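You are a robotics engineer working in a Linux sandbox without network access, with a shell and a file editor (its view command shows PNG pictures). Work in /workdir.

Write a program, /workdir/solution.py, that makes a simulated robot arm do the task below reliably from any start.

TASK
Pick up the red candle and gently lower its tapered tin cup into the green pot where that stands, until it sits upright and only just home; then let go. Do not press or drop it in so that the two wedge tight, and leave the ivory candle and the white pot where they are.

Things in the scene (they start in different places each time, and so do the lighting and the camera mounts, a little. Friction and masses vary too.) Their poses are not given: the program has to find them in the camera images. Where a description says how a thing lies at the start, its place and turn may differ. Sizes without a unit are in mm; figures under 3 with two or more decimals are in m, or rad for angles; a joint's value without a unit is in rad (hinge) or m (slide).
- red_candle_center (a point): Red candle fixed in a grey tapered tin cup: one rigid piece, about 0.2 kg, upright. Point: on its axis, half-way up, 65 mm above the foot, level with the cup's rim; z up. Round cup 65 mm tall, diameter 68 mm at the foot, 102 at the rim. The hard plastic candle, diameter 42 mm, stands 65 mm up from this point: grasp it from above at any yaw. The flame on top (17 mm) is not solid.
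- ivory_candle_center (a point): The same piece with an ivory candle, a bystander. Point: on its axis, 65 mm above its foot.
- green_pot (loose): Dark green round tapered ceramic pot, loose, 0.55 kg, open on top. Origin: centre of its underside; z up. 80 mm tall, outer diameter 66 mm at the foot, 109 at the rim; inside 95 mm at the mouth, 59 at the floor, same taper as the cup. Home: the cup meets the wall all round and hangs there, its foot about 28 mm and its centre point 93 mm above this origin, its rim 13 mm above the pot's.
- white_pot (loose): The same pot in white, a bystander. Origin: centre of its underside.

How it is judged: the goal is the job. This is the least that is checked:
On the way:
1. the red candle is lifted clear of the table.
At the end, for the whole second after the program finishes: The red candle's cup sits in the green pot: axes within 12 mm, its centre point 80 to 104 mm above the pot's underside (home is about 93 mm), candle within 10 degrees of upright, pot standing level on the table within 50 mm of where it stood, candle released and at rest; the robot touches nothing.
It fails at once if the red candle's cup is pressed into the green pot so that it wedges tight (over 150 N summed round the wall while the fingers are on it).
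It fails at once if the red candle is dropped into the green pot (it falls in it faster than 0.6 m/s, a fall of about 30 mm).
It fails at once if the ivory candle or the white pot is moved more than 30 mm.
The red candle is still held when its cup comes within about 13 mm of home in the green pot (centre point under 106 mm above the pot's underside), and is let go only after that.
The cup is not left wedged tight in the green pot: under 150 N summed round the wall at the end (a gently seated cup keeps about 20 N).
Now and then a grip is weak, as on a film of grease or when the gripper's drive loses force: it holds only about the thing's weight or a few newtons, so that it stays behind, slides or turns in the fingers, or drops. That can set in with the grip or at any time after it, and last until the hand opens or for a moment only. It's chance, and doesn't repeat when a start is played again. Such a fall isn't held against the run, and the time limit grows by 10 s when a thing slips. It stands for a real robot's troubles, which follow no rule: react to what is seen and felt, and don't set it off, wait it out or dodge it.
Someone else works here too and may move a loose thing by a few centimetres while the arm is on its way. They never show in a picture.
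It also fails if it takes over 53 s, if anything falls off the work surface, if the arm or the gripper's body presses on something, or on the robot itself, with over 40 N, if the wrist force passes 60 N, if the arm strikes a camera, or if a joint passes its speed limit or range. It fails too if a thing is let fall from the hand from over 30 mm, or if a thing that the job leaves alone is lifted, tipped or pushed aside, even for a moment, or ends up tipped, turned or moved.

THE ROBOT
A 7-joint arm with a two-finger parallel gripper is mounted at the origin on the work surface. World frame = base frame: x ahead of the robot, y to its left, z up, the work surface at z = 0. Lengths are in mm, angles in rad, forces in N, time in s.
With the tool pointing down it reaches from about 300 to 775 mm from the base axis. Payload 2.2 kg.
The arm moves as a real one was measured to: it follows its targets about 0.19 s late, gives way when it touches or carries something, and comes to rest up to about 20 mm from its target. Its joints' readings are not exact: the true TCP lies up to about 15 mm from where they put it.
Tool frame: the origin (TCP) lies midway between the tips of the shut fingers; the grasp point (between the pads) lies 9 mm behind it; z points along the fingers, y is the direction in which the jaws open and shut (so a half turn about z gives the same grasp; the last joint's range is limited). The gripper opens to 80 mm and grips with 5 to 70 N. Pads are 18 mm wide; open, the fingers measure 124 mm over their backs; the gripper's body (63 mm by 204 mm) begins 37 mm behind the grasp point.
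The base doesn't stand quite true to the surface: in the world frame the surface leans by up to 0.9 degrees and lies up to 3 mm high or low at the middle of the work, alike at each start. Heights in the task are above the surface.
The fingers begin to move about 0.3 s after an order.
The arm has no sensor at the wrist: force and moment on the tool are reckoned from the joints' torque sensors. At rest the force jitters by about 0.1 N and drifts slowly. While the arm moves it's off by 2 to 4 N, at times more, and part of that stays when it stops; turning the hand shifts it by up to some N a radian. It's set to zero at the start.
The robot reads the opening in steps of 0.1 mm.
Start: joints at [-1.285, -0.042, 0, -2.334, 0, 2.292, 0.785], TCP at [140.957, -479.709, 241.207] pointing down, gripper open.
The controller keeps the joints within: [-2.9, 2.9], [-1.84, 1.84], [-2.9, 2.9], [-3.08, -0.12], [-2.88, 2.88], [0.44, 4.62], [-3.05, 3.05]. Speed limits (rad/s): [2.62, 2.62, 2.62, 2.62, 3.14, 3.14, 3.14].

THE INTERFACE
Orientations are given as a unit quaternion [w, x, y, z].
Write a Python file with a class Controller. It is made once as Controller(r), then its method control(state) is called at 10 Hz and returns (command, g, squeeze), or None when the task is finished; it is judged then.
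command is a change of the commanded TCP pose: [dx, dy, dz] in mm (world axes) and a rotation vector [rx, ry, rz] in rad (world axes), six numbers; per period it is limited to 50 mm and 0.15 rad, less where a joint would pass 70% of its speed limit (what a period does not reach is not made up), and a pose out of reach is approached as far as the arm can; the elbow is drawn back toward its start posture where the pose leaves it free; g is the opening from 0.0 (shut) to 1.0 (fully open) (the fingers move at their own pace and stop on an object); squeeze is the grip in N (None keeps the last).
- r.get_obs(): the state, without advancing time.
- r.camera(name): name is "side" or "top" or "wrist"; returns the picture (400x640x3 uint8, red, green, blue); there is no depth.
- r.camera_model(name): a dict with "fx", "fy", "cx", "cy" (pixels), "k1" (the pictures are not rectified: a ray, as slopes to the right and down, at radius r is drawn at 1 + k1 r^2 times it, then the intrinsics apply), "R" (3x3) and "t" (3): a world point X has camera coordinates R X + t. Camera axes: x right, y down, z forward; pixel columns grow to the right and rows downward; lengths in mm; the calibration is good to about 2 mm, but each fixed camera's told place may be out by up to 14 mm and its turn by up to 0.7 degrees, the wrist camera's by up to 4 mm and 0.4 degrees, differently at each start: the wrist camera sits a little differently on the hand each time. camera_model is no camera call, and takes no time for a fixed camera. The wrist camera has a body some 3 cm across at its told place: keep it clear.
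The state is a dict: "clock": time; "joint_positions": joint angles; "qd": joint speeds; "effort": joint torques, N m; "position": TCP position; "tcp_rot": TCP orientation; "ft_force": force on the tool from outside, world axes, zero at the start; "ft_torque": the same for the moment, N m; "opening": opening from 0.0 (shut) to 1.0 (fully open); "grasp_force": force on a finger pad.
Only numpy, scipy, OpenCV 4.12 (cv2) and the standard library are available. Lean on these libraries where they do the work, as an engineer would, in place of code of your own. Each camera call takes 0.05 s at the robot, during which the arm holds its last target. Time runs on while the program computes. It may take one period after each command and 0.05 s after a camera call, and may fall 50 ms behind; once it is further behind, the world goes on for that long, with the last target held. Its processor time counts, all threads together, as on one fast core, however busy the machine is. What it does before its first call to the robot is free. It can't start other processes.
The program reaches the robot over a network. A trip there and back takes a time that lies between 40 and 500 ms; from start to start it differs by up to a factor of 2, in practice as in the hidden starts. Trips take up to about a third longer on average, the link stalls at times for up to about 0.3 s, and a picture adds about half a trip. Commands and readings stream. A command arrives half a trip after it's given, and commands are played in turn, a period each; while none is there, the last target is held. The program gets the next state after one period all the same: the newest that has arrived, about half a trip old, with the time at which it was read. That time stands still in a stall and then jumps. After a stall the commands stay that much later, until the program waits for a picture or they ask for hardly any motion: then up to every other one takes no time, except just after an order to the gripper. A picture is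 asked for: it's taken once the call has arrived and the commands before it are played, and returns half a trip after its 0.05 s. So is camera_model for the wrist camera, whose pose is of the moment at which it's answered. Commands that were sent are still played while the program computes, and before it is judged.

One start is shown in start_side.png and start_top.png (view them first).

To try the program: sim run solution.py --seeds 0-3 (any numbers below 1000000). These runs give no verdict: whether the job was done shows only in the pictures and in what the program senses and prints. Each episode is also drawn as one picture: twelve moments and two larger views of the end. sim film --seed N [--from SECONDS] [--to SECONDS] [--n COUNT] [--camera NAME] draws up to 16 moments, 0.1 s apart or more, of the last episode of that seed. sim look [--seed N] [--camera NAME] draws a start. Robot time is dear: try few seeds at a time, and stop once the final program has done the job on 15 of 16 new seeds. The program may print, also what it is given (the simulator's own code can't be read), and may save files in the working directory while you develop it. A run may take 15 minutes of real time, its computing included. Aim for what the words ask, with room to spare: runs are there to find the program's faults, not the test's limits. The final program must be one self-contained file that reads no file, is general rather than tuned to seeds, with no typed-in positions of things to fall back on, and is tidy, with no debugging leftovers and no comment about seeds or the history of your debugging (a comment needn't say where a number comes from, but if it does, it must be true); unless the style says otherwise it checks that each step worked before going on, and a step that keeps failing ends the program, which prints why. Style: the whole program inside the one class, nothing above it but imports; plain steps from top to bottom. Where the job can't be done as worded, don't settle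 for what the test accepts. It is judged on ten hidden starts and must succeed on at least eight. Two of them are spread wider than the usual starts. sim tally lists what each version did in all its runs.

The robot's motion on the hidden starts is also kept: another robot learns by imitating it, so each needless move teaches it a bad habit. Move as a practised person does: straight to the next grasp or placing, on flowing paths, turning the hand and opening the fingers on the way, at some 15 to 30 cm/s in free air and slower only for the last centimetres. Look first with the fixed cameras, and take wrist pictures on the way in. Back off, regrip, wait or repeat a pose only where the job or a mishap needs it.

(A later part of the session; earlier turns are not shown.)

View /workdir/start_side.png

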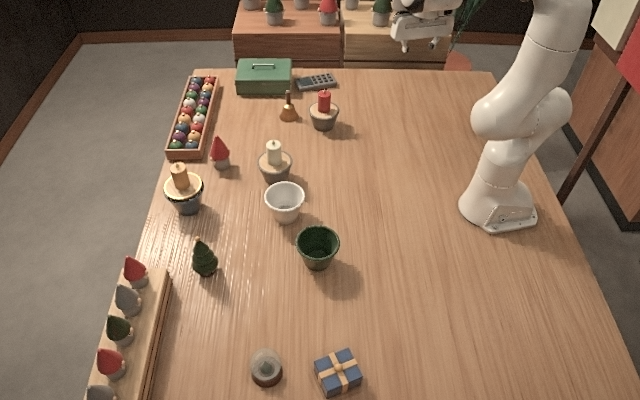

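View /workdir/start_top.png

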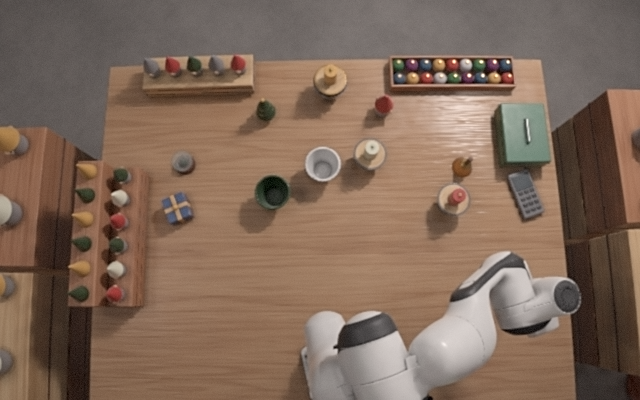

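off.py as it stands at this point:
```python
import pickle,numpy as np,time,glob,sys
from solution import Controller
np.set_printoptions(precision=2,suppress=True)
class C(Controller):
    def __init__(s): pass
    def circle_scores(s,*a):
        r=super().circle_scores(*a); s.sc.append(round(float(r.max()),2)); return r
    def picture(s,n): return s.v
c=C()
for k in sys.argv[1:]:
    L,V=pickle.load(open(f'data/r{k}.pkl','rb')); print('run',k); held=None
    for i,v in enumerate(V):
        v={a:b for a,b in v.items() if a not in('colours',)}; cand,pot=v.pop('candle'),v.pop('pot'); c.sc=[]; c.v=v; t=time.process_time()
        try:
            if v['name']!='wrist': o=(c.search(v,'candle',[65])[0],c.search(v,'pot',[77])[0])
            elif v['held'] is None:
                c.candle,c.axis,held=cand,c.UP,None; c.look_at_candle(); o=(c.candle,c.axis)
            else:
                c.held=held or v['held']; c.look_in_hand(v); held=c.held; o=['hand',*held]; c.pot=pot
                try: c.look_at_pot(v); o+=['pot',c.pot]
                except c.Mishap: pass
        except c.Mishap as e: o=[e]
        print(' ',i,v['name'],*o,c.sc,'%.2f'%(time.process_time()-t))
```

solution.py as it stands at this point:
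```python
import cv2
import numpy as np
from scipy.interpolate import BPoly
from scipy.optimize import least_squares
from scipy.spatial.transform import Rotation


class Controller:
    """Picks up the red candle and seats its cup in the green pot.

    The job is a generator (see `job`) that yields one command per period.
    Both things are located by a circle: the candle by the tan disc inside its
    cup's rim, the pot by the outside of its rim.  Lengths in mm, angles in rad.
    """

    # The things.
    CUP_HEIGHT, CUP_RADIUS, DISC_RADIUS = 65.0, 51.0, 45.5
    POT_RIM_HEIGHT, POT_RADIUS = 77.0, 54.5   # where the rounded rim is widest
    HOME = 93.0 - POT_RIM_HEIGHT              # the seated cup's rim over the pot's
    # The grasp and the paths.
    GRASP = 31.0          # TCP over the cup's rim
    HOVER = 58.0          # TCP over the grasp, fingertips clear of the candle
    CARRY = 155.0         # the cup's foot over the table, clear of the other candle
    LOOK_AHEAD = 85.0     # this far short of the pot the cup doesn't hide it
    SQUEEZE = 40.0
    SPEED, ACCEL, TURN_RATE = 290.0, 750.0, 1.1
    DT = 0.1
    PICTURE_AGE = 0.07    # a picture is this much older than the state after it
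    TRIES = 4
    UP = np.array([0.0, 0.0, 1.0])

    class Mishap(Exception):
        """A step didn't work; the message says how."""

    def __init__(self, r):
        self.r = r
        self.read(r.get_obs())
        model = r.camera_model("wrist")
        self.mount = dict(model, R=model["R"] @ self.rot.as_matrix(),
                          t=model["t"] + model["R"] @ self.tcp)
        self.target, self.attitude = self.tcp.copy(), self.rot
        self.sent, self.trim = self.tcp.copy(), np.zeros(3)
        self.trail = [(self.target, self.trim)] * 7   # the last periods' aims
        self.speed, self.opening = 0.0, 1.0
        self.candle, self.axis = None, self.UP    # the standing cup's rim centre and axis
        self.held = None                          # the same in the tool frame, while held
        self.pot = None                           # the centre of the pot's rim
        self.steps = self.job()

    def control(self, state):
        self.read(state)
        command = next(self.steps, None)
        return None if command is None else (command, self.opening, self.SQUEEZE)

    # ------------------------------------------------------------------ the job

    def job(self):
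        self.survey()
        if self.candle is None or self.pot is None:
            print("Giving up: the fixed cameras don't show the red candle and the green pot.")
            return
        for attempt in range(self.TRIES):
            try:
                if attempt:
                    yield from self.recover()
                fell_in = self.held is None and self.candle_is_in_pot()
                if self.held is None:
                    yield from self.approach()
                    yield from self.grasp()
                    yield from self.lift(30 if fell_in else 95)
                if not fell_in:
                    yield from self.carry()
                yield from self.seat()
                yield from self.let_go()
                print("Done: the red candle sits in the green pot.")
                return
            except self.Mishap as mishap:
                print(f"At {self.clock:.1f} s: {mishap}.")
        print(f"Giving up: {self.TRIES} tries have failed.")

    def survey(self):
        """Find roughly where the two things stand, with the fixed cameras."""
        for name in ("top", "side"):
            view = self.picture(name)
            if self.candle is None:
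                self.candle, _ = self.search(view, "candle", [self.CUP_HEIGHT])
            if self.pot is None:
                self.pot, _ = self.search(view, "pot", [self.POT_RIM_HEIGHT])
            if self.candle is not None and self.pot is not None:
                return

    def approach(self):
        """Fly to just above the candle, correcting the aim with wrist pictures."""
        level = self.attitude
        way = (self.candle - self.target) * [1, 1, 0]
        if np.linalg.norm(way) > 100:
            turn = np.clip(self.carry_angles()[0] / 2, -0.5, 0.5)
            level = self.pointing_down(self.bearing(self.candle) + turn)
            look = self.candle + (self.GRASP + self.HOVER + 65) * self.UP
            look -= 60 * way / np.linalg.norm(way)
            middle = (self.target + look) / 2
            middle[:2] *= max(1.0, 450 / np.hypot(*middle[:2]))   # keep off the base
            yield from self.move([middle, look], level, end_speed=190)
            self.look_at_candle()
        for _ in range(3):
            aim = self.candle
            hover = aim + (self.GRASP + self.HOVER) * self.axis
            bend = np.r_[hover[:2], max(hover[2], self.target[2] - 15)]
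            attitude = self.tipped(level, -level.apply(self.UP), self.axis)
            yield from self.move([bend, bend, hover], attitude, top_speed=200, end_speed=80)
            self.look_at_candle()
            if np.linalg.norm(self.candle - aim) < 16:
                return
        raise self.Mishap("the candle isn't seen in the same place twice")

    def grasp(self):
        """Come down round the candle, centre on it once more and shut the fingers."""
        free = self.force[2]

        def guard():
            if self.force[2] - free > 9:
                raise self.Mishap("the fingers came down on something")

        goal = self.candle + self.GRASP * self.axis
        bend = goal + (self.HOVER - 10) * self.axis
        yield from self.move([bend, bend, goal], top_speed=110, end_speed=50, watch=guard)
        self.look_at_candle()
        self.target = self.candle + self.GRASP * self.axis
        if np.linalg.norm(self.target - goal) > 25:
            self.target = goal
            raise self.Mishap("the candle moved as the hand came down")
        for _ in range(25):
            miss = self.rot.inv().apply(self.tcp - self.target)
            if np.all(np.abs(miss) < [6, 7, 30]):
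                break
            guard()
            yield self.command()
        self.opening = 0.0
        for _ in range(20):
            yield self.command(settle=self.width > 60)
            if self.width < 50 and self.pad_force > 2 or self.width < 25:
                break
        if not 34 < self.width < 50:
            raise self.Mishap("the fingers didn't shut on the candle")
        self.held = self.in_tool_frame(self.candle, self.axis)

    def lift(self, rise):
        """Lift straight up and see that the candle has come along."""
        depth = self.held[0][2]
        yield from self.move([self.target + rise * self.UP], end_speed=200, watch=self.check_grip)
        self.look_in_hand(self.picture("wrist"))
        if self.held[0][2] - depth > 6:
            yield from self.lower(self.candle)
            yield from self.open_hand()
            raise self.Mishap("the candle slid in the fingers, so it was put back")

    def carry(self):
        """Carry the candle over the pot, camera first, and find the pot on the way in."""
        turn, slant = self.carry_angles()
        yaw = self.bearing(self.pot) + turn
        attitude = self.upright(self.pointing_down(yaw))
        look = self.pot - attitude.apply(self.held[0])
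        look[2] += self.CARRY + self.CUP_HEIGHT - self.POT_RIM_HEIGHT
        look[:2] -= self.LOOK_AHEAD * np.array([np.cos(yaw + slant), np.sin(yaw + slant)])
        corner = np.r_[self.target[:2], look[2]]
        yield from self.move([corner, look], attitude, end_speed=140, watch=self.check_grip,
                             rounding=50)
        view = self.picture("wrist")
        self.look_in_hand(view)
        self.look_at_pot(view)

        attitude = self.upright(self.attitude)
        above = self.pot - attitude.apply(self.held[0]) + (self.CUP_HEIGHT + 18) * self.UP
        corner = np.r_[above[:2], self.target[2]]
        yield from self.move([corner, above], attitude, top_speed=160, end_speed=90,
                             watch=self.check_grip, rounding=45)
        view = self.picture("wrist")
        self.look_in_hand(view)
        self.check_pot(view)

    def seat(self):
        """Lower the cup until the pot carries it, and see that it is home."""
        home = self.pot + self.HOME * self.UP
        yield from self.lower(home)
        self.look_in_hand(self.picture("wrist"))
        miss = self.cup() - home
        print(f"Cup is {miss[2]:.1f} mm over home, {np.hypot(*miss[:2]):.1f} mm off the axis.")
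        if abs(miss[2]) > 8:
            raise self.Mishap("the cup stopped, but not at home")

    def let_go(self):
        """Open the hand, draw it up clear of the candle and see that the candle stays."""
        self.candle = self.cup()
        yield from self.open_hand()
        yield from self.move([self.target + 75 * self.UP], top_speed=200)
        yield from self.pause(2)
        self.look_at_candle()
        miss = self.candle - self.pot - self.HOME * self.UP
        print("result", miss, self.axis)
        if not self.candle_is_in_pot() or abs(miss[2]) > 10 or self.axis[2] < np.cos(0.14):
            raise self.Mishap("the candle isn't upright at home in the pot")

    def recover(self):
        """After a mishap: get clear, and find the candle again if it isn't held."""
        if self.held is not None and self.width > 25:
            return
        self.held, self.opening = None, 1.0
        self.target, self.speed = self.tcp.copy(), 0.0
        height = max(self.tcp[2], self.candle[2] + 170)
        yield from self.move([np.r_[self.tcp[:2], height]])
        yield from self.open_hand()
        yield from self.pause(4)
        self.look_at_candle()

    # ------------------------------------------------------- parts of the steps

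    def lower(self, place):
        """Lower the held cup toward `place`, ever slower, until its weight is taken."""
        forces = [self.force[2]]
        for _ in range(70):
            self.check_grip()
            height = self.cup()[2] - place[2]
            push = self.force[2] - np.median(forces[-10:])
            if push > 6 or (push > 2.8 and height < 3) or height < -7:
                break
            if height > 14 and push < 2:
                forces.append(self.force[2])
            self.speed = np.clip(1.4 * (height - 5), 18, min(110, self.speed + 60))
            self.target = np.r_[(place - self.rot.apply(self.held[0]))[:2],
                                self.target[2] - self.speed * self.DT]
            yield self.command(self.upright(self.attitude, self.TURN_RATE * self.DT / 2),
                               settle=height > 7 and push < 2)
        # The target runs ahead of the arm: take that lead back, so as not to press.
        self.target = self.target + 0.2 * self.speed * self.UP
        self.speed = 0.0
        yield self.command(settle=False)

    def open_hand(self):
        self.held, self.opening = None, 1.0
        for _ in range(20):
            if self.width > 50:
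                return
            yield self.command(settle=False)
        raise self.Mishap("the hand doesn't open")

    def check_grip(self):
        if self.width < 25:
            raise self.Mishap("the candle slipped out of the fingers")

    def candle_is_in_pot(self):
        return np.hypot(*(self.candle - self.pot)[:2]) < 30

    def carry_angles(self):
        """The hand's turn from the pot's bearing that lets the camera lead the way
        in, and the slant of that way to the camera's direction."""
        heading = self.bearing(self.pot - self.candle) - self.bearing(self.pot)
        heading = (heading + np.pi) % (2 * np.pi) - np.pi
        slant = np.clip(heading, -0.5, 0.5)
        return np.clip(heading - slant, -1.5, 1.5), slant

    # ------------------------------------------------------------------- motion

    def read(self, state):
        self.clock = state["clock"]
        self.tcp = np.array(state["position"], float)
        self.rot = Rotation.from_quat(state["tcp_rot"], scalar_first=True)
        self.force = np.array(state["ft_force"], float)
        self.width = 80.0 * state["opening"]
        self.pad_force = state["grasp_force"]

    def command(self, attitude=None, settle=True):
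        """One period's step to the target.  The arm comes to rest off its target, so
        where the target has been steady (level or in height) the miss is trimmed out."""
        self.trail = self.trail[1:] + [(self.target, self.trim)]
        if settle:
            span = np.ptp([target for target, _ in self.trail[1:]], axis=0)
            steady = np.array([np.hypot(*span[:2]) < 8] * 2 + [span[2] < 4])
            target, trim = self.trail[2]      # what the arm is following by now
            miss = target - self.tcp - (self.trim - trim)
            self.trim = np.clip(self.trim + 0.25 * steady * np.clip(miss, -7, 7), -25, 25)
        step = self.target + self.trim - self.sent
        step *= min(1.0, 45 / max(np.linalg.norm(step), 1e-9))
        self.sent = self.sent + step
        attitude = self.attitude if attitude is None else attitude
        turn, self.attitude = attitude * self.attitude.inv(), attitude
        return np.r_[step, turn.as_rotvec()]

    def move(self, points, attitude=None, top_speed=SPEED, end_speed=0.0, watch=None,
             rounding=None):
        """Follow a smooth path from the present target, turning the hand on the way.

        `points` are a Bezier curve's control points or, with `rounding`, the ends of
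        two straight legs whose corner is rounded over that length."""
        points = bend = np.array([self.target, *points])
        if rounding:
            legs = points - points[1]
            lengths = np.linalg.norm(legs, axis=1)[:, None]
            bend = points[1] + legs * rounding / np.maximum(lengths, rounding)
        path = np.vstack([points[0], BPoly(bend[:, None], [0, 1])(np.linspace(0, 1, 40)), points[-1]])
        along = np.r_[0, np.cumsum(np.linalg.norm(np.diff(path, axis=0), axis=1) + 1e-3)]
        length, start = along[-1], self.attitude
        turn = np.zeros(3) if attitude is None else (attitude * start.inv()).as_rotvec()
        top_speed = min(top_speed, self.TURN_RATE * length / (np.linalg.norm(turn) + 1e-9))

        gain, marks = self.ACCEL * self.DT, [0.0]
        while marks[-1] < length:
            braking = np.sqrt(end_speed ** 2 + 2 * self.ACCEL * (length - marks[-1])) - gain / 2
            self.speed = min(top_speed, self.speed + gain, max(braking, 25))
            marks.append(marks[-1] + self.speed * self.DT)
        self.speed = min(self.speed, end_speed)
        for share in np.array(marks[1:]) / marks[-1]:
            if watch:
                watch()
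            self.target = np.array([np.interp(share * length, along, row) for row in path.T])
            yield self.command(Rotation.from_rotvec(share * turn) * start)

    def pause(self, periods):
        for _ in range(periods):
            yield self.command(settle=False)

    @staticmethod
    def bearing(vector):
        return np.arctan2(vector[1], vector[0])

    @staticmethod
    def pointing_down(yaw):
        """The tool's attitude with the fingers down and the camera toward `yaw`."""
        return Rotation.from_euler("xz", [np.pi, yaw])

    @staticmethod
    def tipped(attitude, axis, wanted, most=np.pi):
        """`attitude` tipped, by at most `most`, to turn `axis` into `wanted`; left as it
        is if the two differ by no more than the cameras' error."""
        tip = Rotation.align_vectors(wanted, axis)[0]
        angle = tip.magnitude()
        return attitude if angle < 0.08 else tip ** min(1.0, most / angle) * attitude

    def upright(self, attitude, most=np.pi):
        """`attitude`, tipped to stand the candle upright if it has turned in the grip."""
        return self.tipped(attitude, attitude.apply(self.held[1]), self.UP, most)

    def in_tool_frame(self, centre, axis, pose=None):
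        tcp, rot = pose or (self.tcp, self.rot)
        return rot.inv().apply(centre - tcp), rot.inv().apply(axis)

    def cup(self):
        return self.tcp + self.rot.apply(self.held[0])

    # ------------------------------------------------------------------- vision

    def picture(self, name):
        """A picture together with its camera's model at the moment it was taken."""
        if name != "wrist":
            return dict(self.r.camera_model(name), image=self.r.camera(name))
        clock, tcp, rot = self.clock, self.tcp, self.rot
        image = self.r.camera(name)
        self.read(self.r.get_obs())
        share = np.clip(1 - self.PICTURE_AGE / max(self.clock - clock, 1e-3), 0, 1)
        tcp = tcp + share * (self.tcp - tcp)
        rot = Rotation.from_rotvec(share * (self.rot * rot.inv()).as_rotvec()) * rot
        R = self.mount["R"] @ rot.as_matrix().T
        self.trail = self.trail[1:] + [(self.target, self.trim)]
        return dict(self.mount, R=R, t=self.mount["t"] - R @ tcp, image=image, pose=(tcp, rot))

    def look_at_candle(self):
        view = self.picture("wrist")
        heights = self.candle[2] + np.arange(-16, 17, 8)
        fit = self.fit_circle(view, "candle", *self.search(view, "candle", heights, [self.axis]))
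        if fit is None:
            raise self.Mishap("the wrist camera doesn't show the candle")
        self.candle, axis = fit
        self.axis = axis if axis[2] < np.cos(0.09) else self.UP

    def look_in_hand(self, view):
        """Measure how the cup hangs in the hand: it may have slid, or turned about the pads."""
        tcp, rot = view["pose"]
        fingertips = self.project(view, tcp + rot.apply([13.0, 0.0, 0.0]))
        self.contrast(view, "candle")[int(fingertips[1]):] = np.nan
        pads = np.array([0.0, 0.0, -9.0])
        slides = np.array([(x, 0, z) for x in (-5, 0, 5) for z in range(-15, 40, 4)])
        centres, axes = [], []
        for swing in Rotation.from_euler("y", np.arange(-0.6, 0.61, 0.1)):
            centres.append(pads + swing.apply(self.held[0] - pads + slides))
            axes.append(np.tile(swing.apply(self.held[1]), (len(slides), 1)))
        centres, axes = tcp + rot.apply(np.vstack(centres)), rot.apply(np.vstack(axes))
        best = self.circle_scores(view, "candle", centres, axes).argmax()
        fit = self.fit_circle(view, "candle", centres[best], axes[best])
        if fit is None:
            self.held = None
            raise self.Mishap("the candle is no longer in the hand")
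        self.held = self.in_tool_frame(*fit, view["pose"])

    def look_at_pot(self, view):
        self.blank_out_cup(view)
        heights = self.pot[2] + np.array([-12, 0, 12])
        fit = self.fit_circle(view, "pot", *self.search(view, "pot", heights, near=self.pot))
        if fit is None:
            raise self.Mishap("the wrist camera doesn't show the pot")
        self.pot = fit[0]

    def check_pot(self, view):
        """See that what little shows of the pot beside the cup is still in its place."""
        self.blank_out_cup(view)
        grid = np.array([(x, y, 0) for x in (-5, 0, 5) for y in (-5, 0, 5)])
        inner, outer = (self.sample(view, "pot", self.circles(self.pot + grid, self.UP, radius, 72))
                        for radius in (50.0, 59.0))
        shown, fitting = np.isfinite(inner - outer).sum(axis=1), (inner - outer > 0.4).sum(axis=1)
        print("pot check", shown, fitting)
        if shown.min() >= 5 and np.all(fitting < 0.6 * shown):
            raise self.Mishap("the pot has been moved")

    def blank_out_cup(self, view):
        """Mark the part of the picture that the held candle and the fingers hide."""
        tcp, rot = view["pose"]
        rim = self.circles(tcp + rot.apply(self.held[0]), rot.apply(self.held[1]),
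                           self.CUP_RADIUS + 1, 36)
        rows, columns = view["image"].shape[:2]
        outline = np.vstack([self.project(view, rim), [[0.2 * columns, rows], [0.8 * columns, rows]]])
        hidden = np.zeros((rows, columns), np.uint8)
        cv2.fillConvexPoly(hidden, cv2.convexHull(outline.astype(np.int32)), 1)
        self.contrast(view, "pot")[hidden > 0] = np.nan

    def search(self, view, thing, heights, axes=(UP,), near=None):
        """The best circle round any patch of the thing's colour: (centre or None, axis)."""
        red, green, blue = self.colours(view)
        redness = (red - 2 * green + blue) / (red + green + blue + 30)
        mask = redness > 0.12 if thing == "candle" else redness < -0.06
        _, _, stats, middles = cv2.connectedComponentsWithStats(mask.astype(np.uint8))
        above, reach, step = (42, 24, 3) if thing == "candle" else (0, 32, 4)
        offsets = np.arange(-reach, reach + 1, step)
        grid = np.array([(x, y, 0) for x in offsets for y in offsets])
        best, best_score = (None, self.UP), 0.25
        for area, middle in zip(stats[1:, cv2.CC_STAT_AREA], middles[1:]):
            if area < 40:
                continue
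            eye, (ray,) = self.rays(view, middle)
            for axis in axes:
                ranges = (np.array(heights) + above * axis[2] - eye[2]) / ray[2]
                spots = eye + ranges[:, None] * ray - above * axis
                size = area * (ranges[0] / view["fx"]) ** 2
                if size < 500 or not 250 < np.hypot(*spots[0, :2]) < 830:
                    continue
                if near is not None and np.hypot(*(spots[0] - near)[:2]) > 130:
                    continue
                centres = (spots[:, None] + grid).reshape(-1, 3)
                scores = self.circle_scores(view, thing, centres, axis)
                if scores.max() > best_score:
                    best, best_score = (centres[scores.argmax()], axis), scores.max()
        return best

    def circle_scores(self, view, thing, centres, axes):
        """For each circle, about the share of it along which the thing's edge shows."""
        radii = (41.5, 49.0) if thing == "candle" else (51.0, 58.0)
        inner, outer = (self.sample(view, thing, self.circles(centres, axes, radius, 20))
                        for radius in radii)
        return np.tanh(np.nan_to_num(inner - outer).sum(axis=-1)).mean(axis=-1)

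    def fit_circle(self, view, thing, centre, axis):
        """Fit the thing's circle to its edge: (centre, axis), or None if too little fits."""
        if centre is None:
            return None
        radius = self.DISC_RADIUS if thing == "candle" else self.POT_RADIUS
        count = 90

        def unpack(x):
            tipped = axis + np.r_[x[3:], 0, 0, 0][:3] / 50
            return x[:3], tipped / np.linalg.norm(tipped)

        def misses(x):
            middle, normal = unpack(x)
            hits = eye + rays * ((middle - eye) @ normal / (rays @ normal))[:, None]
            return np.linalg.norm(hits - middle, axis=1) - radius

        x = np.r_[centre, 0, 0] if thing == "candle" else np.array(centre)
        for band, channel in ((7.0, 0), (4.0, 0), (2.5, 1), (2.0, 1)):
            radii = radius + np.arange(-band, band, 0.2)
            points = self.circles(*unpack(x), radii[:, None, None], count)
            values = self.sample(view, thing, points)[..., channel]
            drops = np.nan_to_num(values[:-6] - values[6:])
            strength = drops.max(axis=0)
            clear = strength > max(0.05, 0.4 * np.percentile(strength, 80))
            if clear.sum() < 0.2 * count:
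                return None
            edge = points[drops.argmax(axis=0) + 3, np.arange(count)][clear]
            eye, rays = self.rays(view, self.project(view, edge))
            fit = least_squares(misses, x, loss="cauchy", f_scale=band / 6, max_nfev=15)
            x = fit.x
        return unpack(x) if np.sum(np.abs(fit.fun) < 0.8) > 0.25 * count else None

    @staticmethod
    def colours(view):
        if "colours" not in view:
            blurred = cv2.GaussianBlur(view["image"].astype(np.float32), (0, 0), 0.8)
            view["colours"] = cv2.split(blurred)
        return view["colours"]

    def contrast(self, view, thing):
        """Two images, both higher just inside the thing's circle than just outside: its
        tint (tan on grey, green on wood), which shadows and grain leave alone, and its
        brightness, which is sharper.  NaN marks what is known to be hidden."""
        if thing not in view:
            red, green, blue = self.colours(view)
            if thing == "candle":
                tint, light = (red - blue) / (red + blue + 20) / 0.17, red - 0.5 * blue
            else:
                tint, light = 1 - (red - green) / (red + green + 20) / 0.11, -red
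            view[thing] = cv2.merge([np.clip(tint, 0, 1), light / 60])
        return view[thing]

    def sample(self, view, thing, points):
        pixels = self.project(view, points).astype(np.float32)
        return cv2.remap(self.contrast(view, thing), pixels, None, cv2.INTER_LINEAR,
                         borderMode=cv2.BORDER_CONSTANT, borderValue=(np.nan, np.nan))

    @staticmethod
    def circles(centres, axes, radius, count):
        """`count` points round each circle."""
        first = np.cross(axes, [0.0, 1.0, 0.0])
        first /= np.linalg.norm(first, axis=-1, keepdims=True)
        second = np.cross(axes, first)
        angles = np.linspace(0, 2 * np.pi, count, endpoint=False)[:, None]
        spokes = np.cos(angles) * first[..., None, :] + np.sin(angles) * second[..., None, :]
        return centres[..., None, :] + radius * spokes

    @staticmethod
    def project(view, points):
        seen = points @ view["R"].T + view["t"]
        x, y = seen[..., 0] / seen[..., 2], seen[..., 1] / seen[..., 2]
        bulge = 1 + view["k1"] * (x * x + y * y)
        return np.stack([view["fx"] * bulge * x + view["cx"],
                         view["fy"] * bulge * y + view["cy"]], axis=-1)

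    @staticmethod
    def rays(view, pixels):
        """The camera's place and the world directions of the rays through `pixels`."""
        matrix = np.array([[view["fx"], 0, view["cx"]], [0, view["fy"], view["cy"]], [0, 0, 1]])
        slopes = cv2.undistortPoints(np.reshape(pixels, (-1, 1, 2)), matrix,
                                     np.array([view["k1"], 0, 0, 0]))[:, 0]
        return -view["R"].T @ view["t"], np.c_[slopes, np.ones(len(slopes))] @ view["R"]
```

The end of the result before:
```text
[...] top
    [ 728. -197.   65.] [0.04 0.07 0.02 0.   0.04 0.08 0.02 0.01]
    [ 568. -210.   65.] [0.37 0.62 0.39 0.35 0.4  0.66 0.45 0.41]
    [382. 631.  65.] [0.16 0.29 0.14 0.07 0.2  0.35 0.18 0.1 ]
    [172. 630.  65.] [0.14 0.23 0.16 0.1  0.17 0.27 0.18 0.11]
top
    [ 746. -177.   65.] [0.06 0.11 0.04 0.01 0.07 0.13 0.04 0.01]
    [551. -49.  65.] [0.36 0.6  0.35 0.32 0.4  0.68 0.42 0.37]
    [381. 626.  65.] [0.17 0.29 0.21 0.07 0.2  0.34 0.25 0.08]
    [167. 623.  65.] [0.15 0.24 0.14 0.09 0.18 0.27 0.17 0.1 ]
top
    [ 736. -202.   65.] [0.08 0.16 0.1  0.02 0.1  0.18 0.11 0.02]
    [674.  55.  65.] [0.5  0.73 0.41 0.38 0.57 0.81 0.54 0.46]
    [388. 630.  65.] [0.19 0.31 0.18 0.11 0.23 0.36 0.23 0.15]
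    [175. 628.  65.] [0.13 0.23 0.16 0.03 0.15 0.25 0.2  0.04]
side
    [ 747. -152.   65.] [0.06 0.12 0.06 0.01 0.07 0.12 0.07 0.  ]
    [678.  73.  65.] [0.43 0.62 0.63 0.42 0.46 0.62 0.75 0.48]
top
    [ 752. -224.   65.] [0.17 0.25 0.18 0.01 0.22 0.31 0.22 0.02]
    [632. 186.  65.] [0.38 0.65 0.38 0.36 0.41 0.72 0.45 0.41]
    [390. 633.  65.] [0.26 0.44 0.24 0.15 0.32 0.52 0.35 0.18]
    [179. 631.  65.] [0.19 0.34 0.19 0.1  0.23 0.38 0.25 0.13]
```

```bash
cd /workdir; cat > e4.py <<'E'
exec(open('ed.py').read())
rep('''        self.survey()
        if self.candle''','''        self.candle, self.pot = self.survey()
        if self.candle''')
body('survey','''
    def survey(self):
        """Roughly where the candle and the pot stand, each from the fixed camera that
        shows it best (None if neither does)."""
        views = [self.picture("top"), self.picture("side")]
        return [self.search(views, "candle", [self.CUP_HEIGHT])[0],
                self.search(views, "pot", [self.POT_RIM_HEIGHT])[0]]
''')
body('search','''
    def search(self, views, thing, heights, axes=(UP,), near=None):
        """The best circle round any patch of the thing's colour: (centre or None, axis)."""
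        above, reach, step = (42, 24, 3) if thing == "candle" else (0, 32, 4)
        offsets = np.arange(-reach, reach + 1, step)
        grid = np.array([(x, y, 0) for x in offsets for y in offsets])
        best, best_score = (None, self.UP), 0.22
        for view in views:
            for (eye, ray, area), axis in itertools.product(self.patches(view, thing), axes):
                ranges = (np.array(heights) + above * axis[2] - eye[2]) / ray[2]
                spots = eye + ranges[:, None] * ray - above * axis
                if area * ranges[0] ** 2 < 500 or not 250 < np.hypot(*spots[0, :2]) < 830:
                    continue
                if near is not None and np.hypot(*(spots[0] - near)[:2]) > 130:
                    continue
                centres = (spots[:, None] + grid).reshape(-1, 3)
                scores = self.circle_scores(view, thing, centres, axis)
                if scores.max() > best_score:
                    best, best_score = (centres[scores.argmax()], axis), scores.max()
        return best

    def patches(self, view, thing):
        """The red or green patches: the camera's place, a ray, the area at unit range."""
        red, green, blue = self.colours(view)
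        redness = (red - 2 * green + blue) / (red + green + blue + 30)
        mask = redness > 0.12 if thing == "candle" else redness < -0.06
        _, _, stats, middles = cv2.connectedComponentsWithStats(mask.astype(np.uint8))
        for area, middle in zip(stats[1:, cv2.CC_STAT_AREA], middles[1:]):
            if area > 40:
                eye, (ray,) = self.rays(view, middle)
                yield eye, ray, area / view["fx"] ** 2
''')
rep("import cv2\n","import itertools\n\nimport cv2\n")
body('circle_scores','''
    def circle_scores(self, view, thing, centres, axes):
        """For each circle, how well the thing's edge shows along it (0 to about 1)."""
        radii = (41.5, 49.5) if thing == "candle" else (51.0, 58.0)
        inner, outer = (self.sample(view, thing, self.circles(centres, axes, radius, 20))
                        for radius in radii)
        drops = np.nan_to_num(inner - outer)
        if thing == "candle" and "pose" not in view:
            # From afar the rim is too thin to show a tint, but it shows all round.
            return 1.3 * np.percentile(drops[..., 1], 30, axis=-1)
        return np.tanh(drops.sum(axis=-1)).mean(axis=-1)
''')
body('look_at_candle','''
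    def look_at_candle(self, anywhere=False):
        """Find the standing candle in a wrist picture; with `anywhere`, also if it has
        come to rest higher, lower or leaning."""
        view = self.picture("wrist")
        spread, axes = 16, [self.axis]
        if anywhere:
            spread, axes = 36, [self.UP, *self.circles(self.UP, self.UP, 0.4, 6) / np.hypot(1, 0.4)]
        heights = self.candle[2] + np.arange(-spread, spread + 1, 8)
        fit = self.fit_circle(view, "candle", *self.search([view], "candle", heights, axes))
        if fit is None:
            raise self.Mishap("the wrist camera doesn't show the candle standing")
        self.candle, axis = fit
        self.axis = axis if axis[2] < np.cos(0.1) else self.UP
''')
body('look_at_pot','''
    def look_while_holding(self, search=False):
        """One wrist picture for both the cup in the hand and the pot.  Returns how far
        the pot lies from where it was thought to be, or None if it doesn't show."""
        view = self.picture("wrist")
        self.look_in_hand(view)
        self.blank_out_cup(view)
        guess = self.pot
        if search:
            guess, _ = self.search([view], "pot", guess[2] + np.array([-12, 0, 12]), near=guess)
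        fit = self.fit_circle(view, "pot", guess, self.UP)
        if fit is None or (not search and np.linalg.norm(fit[0] - guess) > 12):
            return False
        self.pot = fit[0]
        return True
''')
rep('''Returns how far
        the pot lies from where it was thought to be, or None if it doesn't show."""''','''Returns whether
        the pot shows: anywhere near with `search`, else only where it is expected."""''')
s=s[:s.index('    def check_pot')]+s[s.index('    def blank_out_cup'):]
rep('''        view = self.picture("wrist")
        self.look_in_hand(view)
        self.look_at_pot(view)
''','''        if not self.look_while_holding(search=True):
            raise self.Mishap("the wrist camera doesn't show the pot")
''')
rep('''        view = self.picture("wrist")
        self.look_in_hand(view)
        self.check_pot(view)
''','''        if not self.look_while_holding():
            raise self.Mishap("the pot is no longer under the cup")
''')
body('seat','''
    def seat(self):
        """Lower the cup until the pot carries it, and see that it is home."""
        self.free_forces = [self.force[2]]
        if self.cup()[2] > self.home()[2] + 45:
            yield from self.lower(self.home(), until=40)
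            self.look_while_holding()
        yield from self.lower(self.home())
        self.look_in_hand(self.picture("wrist"))
        miss = self.cup() - self.home()
        print("seat", miss)
        if abs(miss[2]) > 9:
            raise self.Mishap(f"the cup stopped {miss[2]:.0f} mm above home")
''')
rep('''            yield from self.lower(self.candle)
''','''            self.free_forces = [self.force[2]]
            yield from self.lower(self.candle)
''')
rep("self.candle - self.pot - self.HOME * self.UP","self.candle - self.home()")
rep('''    def candle_is_in_pot''','''    def home(self):
        return self.pot + self.HOME * self.UP

    def candle_is_in_pot''')
rep('''        self.steps = self.job()''','''        self.free_forces = []                     # upward force while lowering in free air
        self.steps = self.job()''')
body('lower','''
    def lower(self, place, until=None):
        """Lower the held cup toward `place`, ever slower, until its weight is taken or
        it is `until` above that place."""
        give = np.zeros(2)
        for _ in range(70):
            self.check_grip()
            miss = self.cup() - place
            height, push = miss[2], self.force[2] - np.median(self.free_forces[-10:])
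            if push > 6.5 or (push > 3 and height < 4) or height < -8:
                break
            if until and height < until:
                return
            touching = push > 2
            if touching:      # let the taper steer the cup
                give += 0.5 * (miss[:2] - give)
            elif height > 16:
                self.free_forces.append(self.force[2])
            self.speed = np.clip(1.4 * (height - 5), 18, min(110, self.speed + 60))
            self.target = np.r_[(place - self.rot.apply(self.held[0]))[:2] + give,
                                self.target[2] - self.speed * self.DT]
            yield self.command(self.upright(self.attitude, 0.05),
                               settle=height > 8 and not touching)
        # The target runs ahead of the arm: take that lead back, so as not to press.
        self.target = np.r_[self.target[:2], max(self.target[2], self.tcp[2] - 7)]
        self.speed = 0.0
        yield self.command(settle=False)
''')
body('check_grip','''
    def check_grip(self):
        if self.width < 30:
            self.lose_candle()

    def lose_candle(self):
        self.candle, self.held = np.r_[self.cup()[:2], self.candle[2]], None
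        raise self.Mishap("the candle slipped out of the fingers")
''')
rep('''            self.held = None
            raise self.Mishap("the candle is no longer in the hand")
''','''            self.lose_candle()
''')
body('recover','''
    def recover(self):
        """After a mishap with the candle out of the hand: get clear and find it again."""
        self.target, self.speed = np.r_[self.target[:2], max(self.target[2], self.tcp[2])], 0.0
        yield from self.open_hand()
        level = self.pointing_down(self.bearing(self.attitude.apply([1.0, 0.0, 0.0])))
        look = np.r_[self.candle[:2], max(self.target[2], self.candle[2] + 150)]
        corner = np.r_[self.target[:2], look[2]]
        yield from self.move([corner, look], level, rounding=30)
        yield from self.pause(3)
        try:
            self.look_at_candle(anywhere=True)
        except self.Mishap:
            found, _ = self.survey()
            if found is None:
                raise
            self.candle, self.axis = found, self.UP
''')
rep('''                if attempt:
''','''                if attempt and self.held is None:
''')
open('solution.py','w').write(s)
E
python3 e4.py; sed -i 's/^            if v\[.name.\]!=.wrist.*/            if v["name"]!="wrist": o=(c.search([v],"candle",[65])[0],c.search([v],"pot",[77])[0])/; s/c.look_in_hand(v); held=c.held; o=.*/c.pot=pot; ok=c.look_while_holding(); held=c.held; o=["hand",*held,ok,c.pot]/; /try: c.look_at_pot/d; /except c.Mishap: pass/d' off.py; OMP_NUM_THREADS=1 python3 off.py 0 1 3 4 5 | grep -E "hand|top|side"; cat solution.py devtail.py > dev.py; sim run dev.py --seeds 4-5
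```

```text
  0 top [ 470.44 -191.22   65.  ] [ 401.91 -372.05   77.  ] [0.03, 0.63, 0.13, 0.06, 0.29, 0.8, 0.22, 0.33, 0.23] 0.06
  3 wrist hand [-0.4   0.24 28.08] [-0.04  0.01 -1.  ] False [ 401.91 -368.05   77.  ] [0.57] 0.05
  4 wrist hand [-0.39  0.28 28.15] [-0.04  0.02 -1.  ] True [ 404.46 -367.44   81.97] [0.53] 0.06
  5 wrist hand [-1.03  0.23 28.01] [-0.02  0.02 -1.  ] True [ 403.58 -366.6    83.16] [0.57] 0.06
  0 top [621.44 -89.63  65.  ] [ 596.53 -305.9    77.  ] [-0.01, 0.62, 0.12, 0.08, 0.29, 0.79, 0.25, 0.2, 0.23] 0.04
  4 wrist hand [-6.66  0.66 31.22] [-0.03  0.01 -1.  ] False [ 596.53 -301.9    77.  ] [0.52] 0.06
  5 wrist hand [-6.67  0.71 31.5 ] [-0.03  0.   -1.  ] False [ 596.53 -301.9    77.  ] [0.55] 0.07
  6 wrist hand [-7.    0.7  31.31] [-0.02  0.   -1.  ] True [ 583.26 -313.14   82.83] [0.55] 0.06
  0 top [551.37 -48.59  65.  ] [ 614.43 -165.6    77.  ] [0.01, 0.43, 0.09, 0.11, 0.19, 0.64, 0.21, 0.2, 0.22, 0.17] 0.03
  4 wrist hand [-1.9   1.65 30.25] [-0.03 -0.   -1.  ] False [ 618.43 -165.6    77.  ] [0.48] 0.06
  5 wrist hand [-1.82  1.68 30.08] [-0.03  0.   -1.  ] False [ 618.43 -165.6    77.  ] [0.57] 0.06
  6 wrist hand [-1.72  1.69 30.06] [-0.03 -0.   -1.  ] True [ 621.89 -172.51   83.02] [0.54] 0.06
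  7 wrist hand [-2.17  1.69 30.11] [-0.02 -0.   -1.  ] True [ 623.19 -172.23   85.23] [0.56] 0.06
  0 top [680.44  54.7   65.  ] [394.25 236.9   77.  ] [0.03, 0.52, 0.16, 0.04, 0.33, 0.83, 0.22, 0.27, 0.21] 0.03
  1 side [681.44  66.58  65.  ] [396.92 249.46  77.  ] [0.01, 0.56, 0.42, 0.79] 0.03
  5 wrist hand [-1.66  0.03 27.41] [-0.02 -0.03 -1.  ] False [394.25 236.9   77.  ] [0.54] 0.05
  6 wrist hand [-1.64  0.05 27.23] [-0.02 -0.03 -1.  ] True [404.89 234.28  74.45] [0.53] 0.07
  7 wrist hand [-1.66  0.08 27.32] [-0.02 -0.03 -1.  ] True [404.37 238.12  76.31] [0.52] 0.05
  8 wrist hand [-1.79  0.01 27.11] [-0.01 -0.02 -1.  ] True [404.67 237.51  80.25] [0.55] 0.06
  0 top [632.09 186.16  65.  ] [434.76 215.12  77.  ] [0.02, 0.47, 0.2, 0.15, 0.26, 0.8, 0.17, 0.24] 0.03
  4 wrist hand [-1.93  2.14 24.83] [-0.01 -0.03 -1.  ] False [434.76 215.12  77.  ] [0.45] 0.04
  5 wrist hand [-1.83  2.15 24.98] [-0.02 -0.03 -1.  ] True [445.12 214.23  71.98] [0.56] 0.06
  6 wrist hand [-1.79  2.14 24.99] [-0.02 -0.03 -1.  ] True [445.62 218.46  73.4 ] [0.55] 0.06
  7 wrist hand [-2.99  2.13 24.91] [ 0.01 -0.03 -1.  ] True [440.89 216.27  74.77] [0.54] 0.06
  8 wrist hand [-1.95  2.16 24.86] [-0.02 -0.03 -1.  ] True [442.67 215.76  72.48] [0.56] 0.06
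  9 wrist hand [-1.88  2.14 24.83] [-0.02 -0.03 -1.  ] True [443.28 218.13  69.94] [0.55] 0.06
  10 wrist hand [-3.    2.12 24.8 ] [ 0.02 -0.03 -1.  ] True [441.93 219.1   74.86] [0.54] 0.06
  11 wrist hand [-1.91  2.17 24.95] [-0.02 -0.03 -1.  ] True [442.95 218.12  73.08] [0.53] 0.06
  12 wrist hand [-1.9   2.15 24.9 ] [-0.02 -0.03 -1.  ] True [443.71 219.13  73.17] [0.55] 0.06
  13 wrist hand [-2.99  2.06 24.88] [ 0.01 -0.03 -1.  ] True [443.02 223.9   75.27] [0.54] 0.06
  14 wrist hand [-2.11  2.12 24.85] [-0.01 -0.02 -1.  ] True [445.96 219.93  73.09] [0.56] 0.06
  15 wrist hand [-2.1   2.09 24.91] [-0.01 -0.02 -1.  ] True [444.76 223.41  75.09] [0.55] 0.06
  16 wrist hand [-2.92  2.04 24.79] [ 0.01 -0.03 -1.  ] True [444.77 222.68  76.73] [0.55] 0.06
seed 4: ran (12.46 s, 0.15 s of it while the program computed)
  peaks (forces smoothed over 0.04 s; joint_speed as a share of its limit): {'wrist_N': 3.37, 'joint_speed': 0.29}
  printed:
      2.18 candle [ 588.15 -218.27   65.68] [-0.02  0.02] hand [105.64 -59.69 158.75] w 80.0
      3.02 candle [ 586.2  -222.31   64.36] [-0.01  0.02] hand [  6.06  10.08 111.8 ] w 80.0
      3.83 candle [ 586.11 -220.13   65.1 ] [-0.01  0.02] hand [ 3.06 -0.75 46.25] w 80.0
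      5.39 candle [ 593.35 -224.95  114.83] [-0.02  0.03] hand [-1.18  1.18 28.25] w 41.1
      6.22 candle [ 602.54 -188.08  210.04] [-0.04  0.02] hand [-1.2   1.14 28.66] w 41.1
      6.22 pot [660.83 -94.62  73.6 ] [0. 0.] hand [ 93.72 -54.46 165.22] w 41.1
      7.28 candle [652.47 -89.21 177.51] [-0.02 -0.02] hand [-1.14  1.09 28.56] w 41.1
      7.28 pot [662.85 -96.15  76.52] [0. 0.] hand [  1.75  15.28 129.29] w 41.1
      8.09 candle [658.8  -95.65 122.99] [-0.02 -0.02] hand [-1.16  1.1  28.57] w 41.1
      8.09 pot [662.38 -94.14  76.45] [0. 0.] hand [ 2.62  3.21 75.08] w 41.1
      9.54 candle [662.06 -93.67  95.54] [-0.01  0.  ] hand [-1.32  1.14 28.54] w 41.1
    seat [-0.29  0.49  3.06]
      11.08 candle [661.88 -94.78  93.89] [-0.01  0.02] hand [-10.44  -7.93 100.37] w 80.0
    result [-0.5  -0.64  1.45] [0. 0. 1.]
    Done: the red candle sits in the green pot.
    saved r6 max cpu 0.150
seed 5: ran (13.75 s, 0.18 s of it while the program computed)
  peaks (forces smoothed over 0.04 s; joint_speed as a share of its limit): {'wrist_N': 4.41, 'joint_speed': 0.35}
  printed:
      3.47 candle [645.48 185.3   66.43] [-0.01  0.01] hand [101.01 -13.23 155.91] w 80.0
      4.28 candle [645.12 184.43  65.82] [-0.03  0.01] hand [  7.49   6.55 113.91] w 80.0
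      5.04 candle [643.81 185.98  66.4 ] [-0.03  0.01] hand [ 4.36 -1.32 43.58] w 80.0
      6.46 candle [653.28 185.32 111.92] [-0.04  0.  ] hand [-1.63  2.21 26.6 ] w 41.1
      7.68 candle [536.26 170.06 214.05] [ 0.01 -0.02] hand [-1.55  2.23 26.63] w 41.1
      7.68 pot [443.92 213.81  73.01] [0. 0.] hand [ 60.32 -74.08 170.43] w 41.1
      8.66 candle [443.39 214.88 182.83] [ 0.01 -0.03] hand [-1.55  2.26 26.58] w 41.1
      8.66 pot [446.12 218.29  73.64] [0. 0.] hand [ -0.22   8.52 135.67] w 41.1
      9.38 candle [443.74 217.46 121.3 ] [ 0.01 -0.04] hand [-1.55  2.2  26.66] w 41.1
      9.38 pot [444.52 219.64  74.8 ] [0. 0.] hand [-0.67  4.81 73.13] w 41.1
      10.92 candle [444.87 219.41  93.75] [-0.   -0.01] hand [-2.37  2.23 26.52] w 41.1
    seat [ 0.43 -0.2   2.69]
      12.43 candle [445.21 219.03  92.1 ] [-0.02  0.  ] hand [-1.63 -5.37 99.4 ] w 80.0
    result [ 0.69 -0.61  1.3 ] [0. 0. 1.]
    Done: the red candle sits in the green pot.
    saved r7 max cpu 0.312
seed 4 drawn, picture: /workdir/pics/film_12_4.png
seed 5 drawn, picture: /workdir/pics/film_12_5.png
2 run
```

```bash
cd /workdir; sed -i 's/GRASP = 31.0 /GRASP = 33.0 /' solution.py; cat solution.py devtail.py > dev.py; sim run dev.py --seeds 8-13 | grep -v drawn
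```

```text
seed 8: ran (13.78 s)
  peaks (forces smoothed over 0.04 s; joint_speed as a share of its limit): {'wrist_N': 4.59, 'joint_speed': 0.23}; upsets: ['red_candle was moved 16 mm at 3.5 s']
  printed:
      2.86 candle [426.91  82.78  65.89] [-0.02  0.01] hand [  30.46 -103.3   156.21] w 80.0
      3.71 candle [438.39  86.85  65.93] [-0.01  0.02] hand [ 18.5   -8.16 112.96] w 80.0
      4.47 candle [438.26  88.55  65.04] [-0.02  0.01] hand [ 6.44 -5.79 53.93] w 80.0
      6.03 candle [446.24  90.82 111.66] [-0.02  0.01] hand [ 0.38 -0.87 31.06] w 41.0
      7.18 candle [490.05 -94.59 216.43] [-0.04  0.03] hand [ 0.55 -0.85 31.12] w 41.0
      7.18 pot [ 534.18 -211.47   83.47] [0. 0.] hand [105.16  66.4  164.61] w 41.0
      8.12 candle [ 525.35 -203.76  193.88] [-0.02  0.04] hand [ 0.54 -0.82 31.08] w 41.0
      8.12 pot [ 531.79 -209.02   80.98] [0. 0.] hand [  8.86  -2.68 143.96] w 41.0
      8.88 candle [ 532.75 -208.39  128.04] [0.   0.03] hand [ 0.66 -0.87 32.97] w 41.0
      8.88 pot [ 531.66 -208.11   81.42] [0. 0.] hand [ 0.1  -1.32 79.6 ] w 41.0
      10.53 candle [ 532.64 -207.13   98.53] [-0.    0.03] hand [ 0.57 -0.92 35.36] w 41.0
    seat [1.02 0.94 1.1 ]
      12.45 candle [ 531.8  -209.06   94.87] [-0.01  0.03] hand [ -5.71   4.79 106.85] w 80.0
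    result [ 0.14 -0.95 -2.55] [0. 0. 1.]
    Done: the red candle sits in the green pot.
    saved r10 max cpu 0.471
seed 9: ran (12.17 s)
  peaks (forces smoothed over 0.04 s; joint_speed as a share of its limit): {'wrist_N': 5.45, 'joint_speed': 0.26}; upsets: ['red_candle was moved 22 mm at 2.5 s']
  printed:
      1.98 candle [ 524.29 -224.23   69.65] [-0.03  0.03] hand [ 81.92 -44.71 156.55] w 80.0
      2.60 candle [ 504.42 -236.79   67.68] [-0.01  0.03] hand [-11.62  15.31 123.02] w 80.0
      2.92 candle [ 504.49 -237.03   70.54] [-0.02  0.03] hand [-11.65  12.64  84.52] w 80.0
      3.63 candle [ 504.28 -234.79   69.18] [-0.02  0.02] hand [ 1.14 -0.22 48.48] w 80.0
      5.05 candle [ 511.58 -241.77  108.54] [-0.04  0.03] hand [ 2.15  3.07 30.46] w 41.1
      5.96 candle [539.   -95.64 213.69] [-0.04  0.  ] hand [ 2.12  3.05 30.6 ] w 41.1
      5.96 pot [543.94   9.63  77.95] [0. 0.] hand [ 76.21 -71.94 166.32] w 41.1
      6.88 candle [540.93  12.04 186.31] [-0.03 -0.02] hand [ 2.12  3.08 30.6 ] w 41.1
      6.88 pot [545.48  11.46  79.67] [0. 0.] hand [  4.38   8.98 137.15] w 41.1
      7.62 candle [544.64  11.25 127.39] [-0.02 -0.02] hand [ 2.    3.09 30.55] w 41.1
      7.62 pot [544.57  13.39  77.69] [0. 0.] hand [ 3.5   3.03 80.27] w 41.1
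      9.32 candle [544.24  13.72  97.28] [-0.02 -0.  ] hand [ 1.55  3.08 30.55] w 41.1
    seat [-0.31  0.39  3.56]
      10.86 candle [544.9   12.71  96.86] [-0.02  0.02] hand [ -2.16  -2.03 103.09] w 80.0
    result [ 0.33 -0.68  3.16] [0. 0. 1.]
    Done: the red candle sits in the green pot.
    saved r9 max cpu 0.502
seed 10: ran (12.87 s)
  peaks (forces smoothed over 0.04 s; joint_speed as a share of its limit): {'wrist_N': 4.06, 'joint_speed': 0.23}
  printed:
      1.94 candle [ 449.12 -175.01   65.59] [-0.01  0.02] hand [ 47.77 -87.61 156.55] w 80.0
      2.66 candle [ 451.21 -173.65   65.85] [-0.01  0.01] hand [  9.95  -1.4  116.19] w 80.0
      3.38 candle [ 451.4  -171.98   65.76] [-0.01  0.01] hand [ 3.08 -1.55 50.13] w 80.0
      4.79 candle [ 458.39 -174.06  105.28] [-0.03  0.04] hand [-0.88 -1.33 33.09] w 41.1
      6.75 candle [572.24 163.52 222.01] [-0.05 -0.01] hand [-0.67 -1.54 31.9 ] w 41.1
      6.75 pot [628.95 262.72  76.3 ] [0. 0.] hand [ 99.9  -50.84 179.35] w 41.1
      7.72 candle [619.89 260.27 184.87] [-0.02 -0.02] hand [-0.67 -1.56 32.  ] w 41.1
      7.72 pot [629.92 264.08  75.41] [0. 0.] hand [  9.31   3.79 141.4 ] w 41.1
      8.43 candle [627.97 261.39 124.05] [-0.01 -0.01] hand [-0.7  -1.55 31.95] w 41.1
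      8.43 pot [628.26 265.55  78.11] [0. 0.] hand [ 2.82 -4.08 77.87] w 41.1
      10.05 candle [627.88 266.37  95.06] [-0.02  0.  ] hand [-0.82 -1.51 31.92] w 41.1
    seat [-0.3   0.9   0.98]
      11.55 candle [629.01 265.68  94.57] [-0.02  0.01] hand [-11.9   -4.55 103.34] w 80.0
    result [0.76 0.12 0.46] [0. 0. 1.]
    Done: the red candle sits in the green pot.
    saved r8 max cpu 0.600
seed 11: ran (14.86 s, 0.07 s of it while the program computed)
  peaks (forces smoothed over 0.04 s; joint_speed as a share of its limit): {'wrist_N': 4.17, 'joint_speed': 0.23}
  printed:
      2.47 candle [507.29 -20.83  67.12] [-0.08 -0.04] hand [ 84.64 -75.59 156.55] w 80.0
      3.31 candle [507.75 -26.07  63.71] [-0.02  0.02] hand [  8.55   6.88 115.04] w 80.0
      4.25 candle [507.86 -24.47  67.28] [-0.02  0.02] hand [ 2.55 -0.97 46.11] w 80.0
      5.69 candle [515.42 -27.54 108.55] [-0.03  0.02] hand [-1.    2.24 33.34] w 41.1
      6.64 candle [534.61 106.86 219.66] [-0.06 -0.01] hand [-0.95  2.2  33.28] w 41.1
      6.64 pot [592.22 209.44  61.49] [0. 0.] hand [106.34 -40.56 193.03] w 41.1
      7.78 candle [585.04 208.94 163.82] [-0.02 -0.01] hand [-1.    2.19 33.2 ] w 41.1
      7.78 pot [595.81 206.17  75.79] [0. 0.] hand [  4.43  13.83 121.  ] w 41.1
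    At 7.8 s: the pot is no longer under the cup.
      8.52 candle [592.19 164.84 197.63] [-0.05 -0.  ] hand [-0.98  2.22 33.36] w 41.1
      8.52 pot [592.77 201.93  73.81] [0. 0.] hand [ 24.27 -25.59 157.04] w 41.1
      9.55 candle [585.25 199.18 174.22] [-0.02 -0.  ] hand [-1.01  2.23 33.19] w 41.1
      9.55 pot [595.21 205.64  75.07] [0. 0.] hand [ 11.31   5.09 132.24] w 41.1
      10.28 candle [592.99 204.45 124.68] [-0.02 -0.01] hand [-1.    2.21 33.15] w 41.1
      10.28 pot [594.07 207.19  77.79] [0. 0.] hand [ 2.06  1.61 80.03] w 41.1
      11.92 candle [593.65 208.02  95.75] [-0.02  0.01] hand [-1.19  2.21 33.25] w 41.1
    seat [-0.37  0.9   1.94]
      13.53 candle [594.   206.48  94.45] [-0.02  0.02] hand [-12.05  -1.84 104.76] w 80.0
    result [-0.07 -0.72  0.66] [0. 0. 1.]
    Done: the red candle sits in the green pot.
    saved r11 max cpu 0.631
seed 12: ran (13.47 s)
  peaks (forces smoothed over 0.04 s; joint_speed as a share of its limit): {'wrist_N': 3.35, 'joint_speed': 0.33}
  printed:
      3.17 candle [710.7   44.06  72.12] [-0.03  0.01] hand [ 57.22 -72.98 150.9 ] w 80.0
      3.90 candle [709.25  43.5   70.23] [-0.02  0.02] hand [  8.13  -3.21 109.13] w 80.0
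      4.62 candle [708.51  45.03  72.91] [-0.03  0.02] hand [ 0.62 -5.2  44.4 ] w 80.0
      6.06 candle [714.85  46.03 121.1 ] [-0.04  0.02] hand [-2.67  0.17 28.71] w 41.0
      7.28 candle [653.99  43.6  213.  ] [0.01 0.05] hand [-2.53  0.13 28.42] w 41.0
      7.28 pot [595.79 -52.2   81.57] [0. 0.] hand [ 75.45  74.43 163.47] w 41.0
      8.30 candle [596.69 -53.21 190.79] [0.02 0.06] hand [-2.51  0.12 28.48] w 41.0
      8.30 pot [594.93 -51.    81.08] [0. 0.] hand [ -7.61  -0.9  138.11] w 41.0
      9.02 candle [592.95 -50.08 129.19] [0.02 0.06] hand [-2.53  0.09 28.47] w 41.0
      9.02 pot [594.28 -50.3   83.01] [0. 0.] hand [-3.52 -2.46 74.59] w 41.0
      10.62 candle [595.51 -48.79 101.92] [0.01 0.03] hand [-2.93  0.11 28.39] w 41.0
    seat [1.37 1.6  2.68]
      12.15 candle [594.19 -50.71  98.84] [-0.02  0.02] hand [ -1.1    6.87 102.97] w 80.0
    result [-0.09 -0.41 -0.17] [0. 0. 1.]
    Done: the red candle sits in the green pot.
    saved r12 max cpu 0.118
seed 13: ran (13.0 s)
  peaks (forces smoothed over 0.04 s; joint_speed as a share of its limit): {'wrist_N': 3.97, 'joint_speed': 0.23}; upsets: ['red_candle was moved 32 mm at 1.7 s']
  printed:
      2.02 candle [ 527.88 -287.81   71.14] [-0.01  0.01] hand [ 78.71 -21.38 154.67] w 80.0
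      2.64 candle [ 527.02 -287.61   71.47] [-0.02  0.03] hand [ 10.34   4.92 120.93] w 80.0
      3.38 candle [ 527.6  -285.97   71.17] [-0.02  0.03] hand [ 3.31  0.26 47.94] w 80.0
      4.81 candle [ 534.53 -294.69  111.05] [-0.03  0.03] hand [-0.14  3.43 32.22] w 41.1
      7.04 candle [407.   186.88 220.01] [-0.02 -0.01] hand [-0.04  3.46 32.25] w 41.1
      7.04 pot [405.82 275.3   77.85] [0. 0.] hand [ 86.21 -21.84 173.49] w 41.1
      7.97 candle [399.92 270.18 187.78] [-0.03 -0.03] hand [-0.09  3.51 32.35] w 41.1
      7.97 pot [404.24 279.81  77.66] [0. 0.] hand [ 10.31   6.77 142.44] w 41.1
      8.71 candle [404.83 279.39 127.34] [-0.01 -0.02] hand [-0.18  3.5  32.24] w 41.1
      8.71 pot [402.74 280.84  77.7 ] [0. 0.] hand [ 0.81  2.3  81.91] w 41.1
      10.14 candle [402.39 281.18  96.9 ] [-0.01 -0.01] hand [-0.44  3.52 32.22] w 41.1
    seat [-0.32  0.32  3.06]
      11.68 candle [402.98 280.84  95.56] [-0.03  0.  ] hand [ -4.69  -2.23 105.2 ] w 80.0
    result [ 0.24 -0.    1.85] [0. 0. 1.]
    Done: the red candle sits in the green pot.
    saved r13 max cpu 0.125
6 run
```

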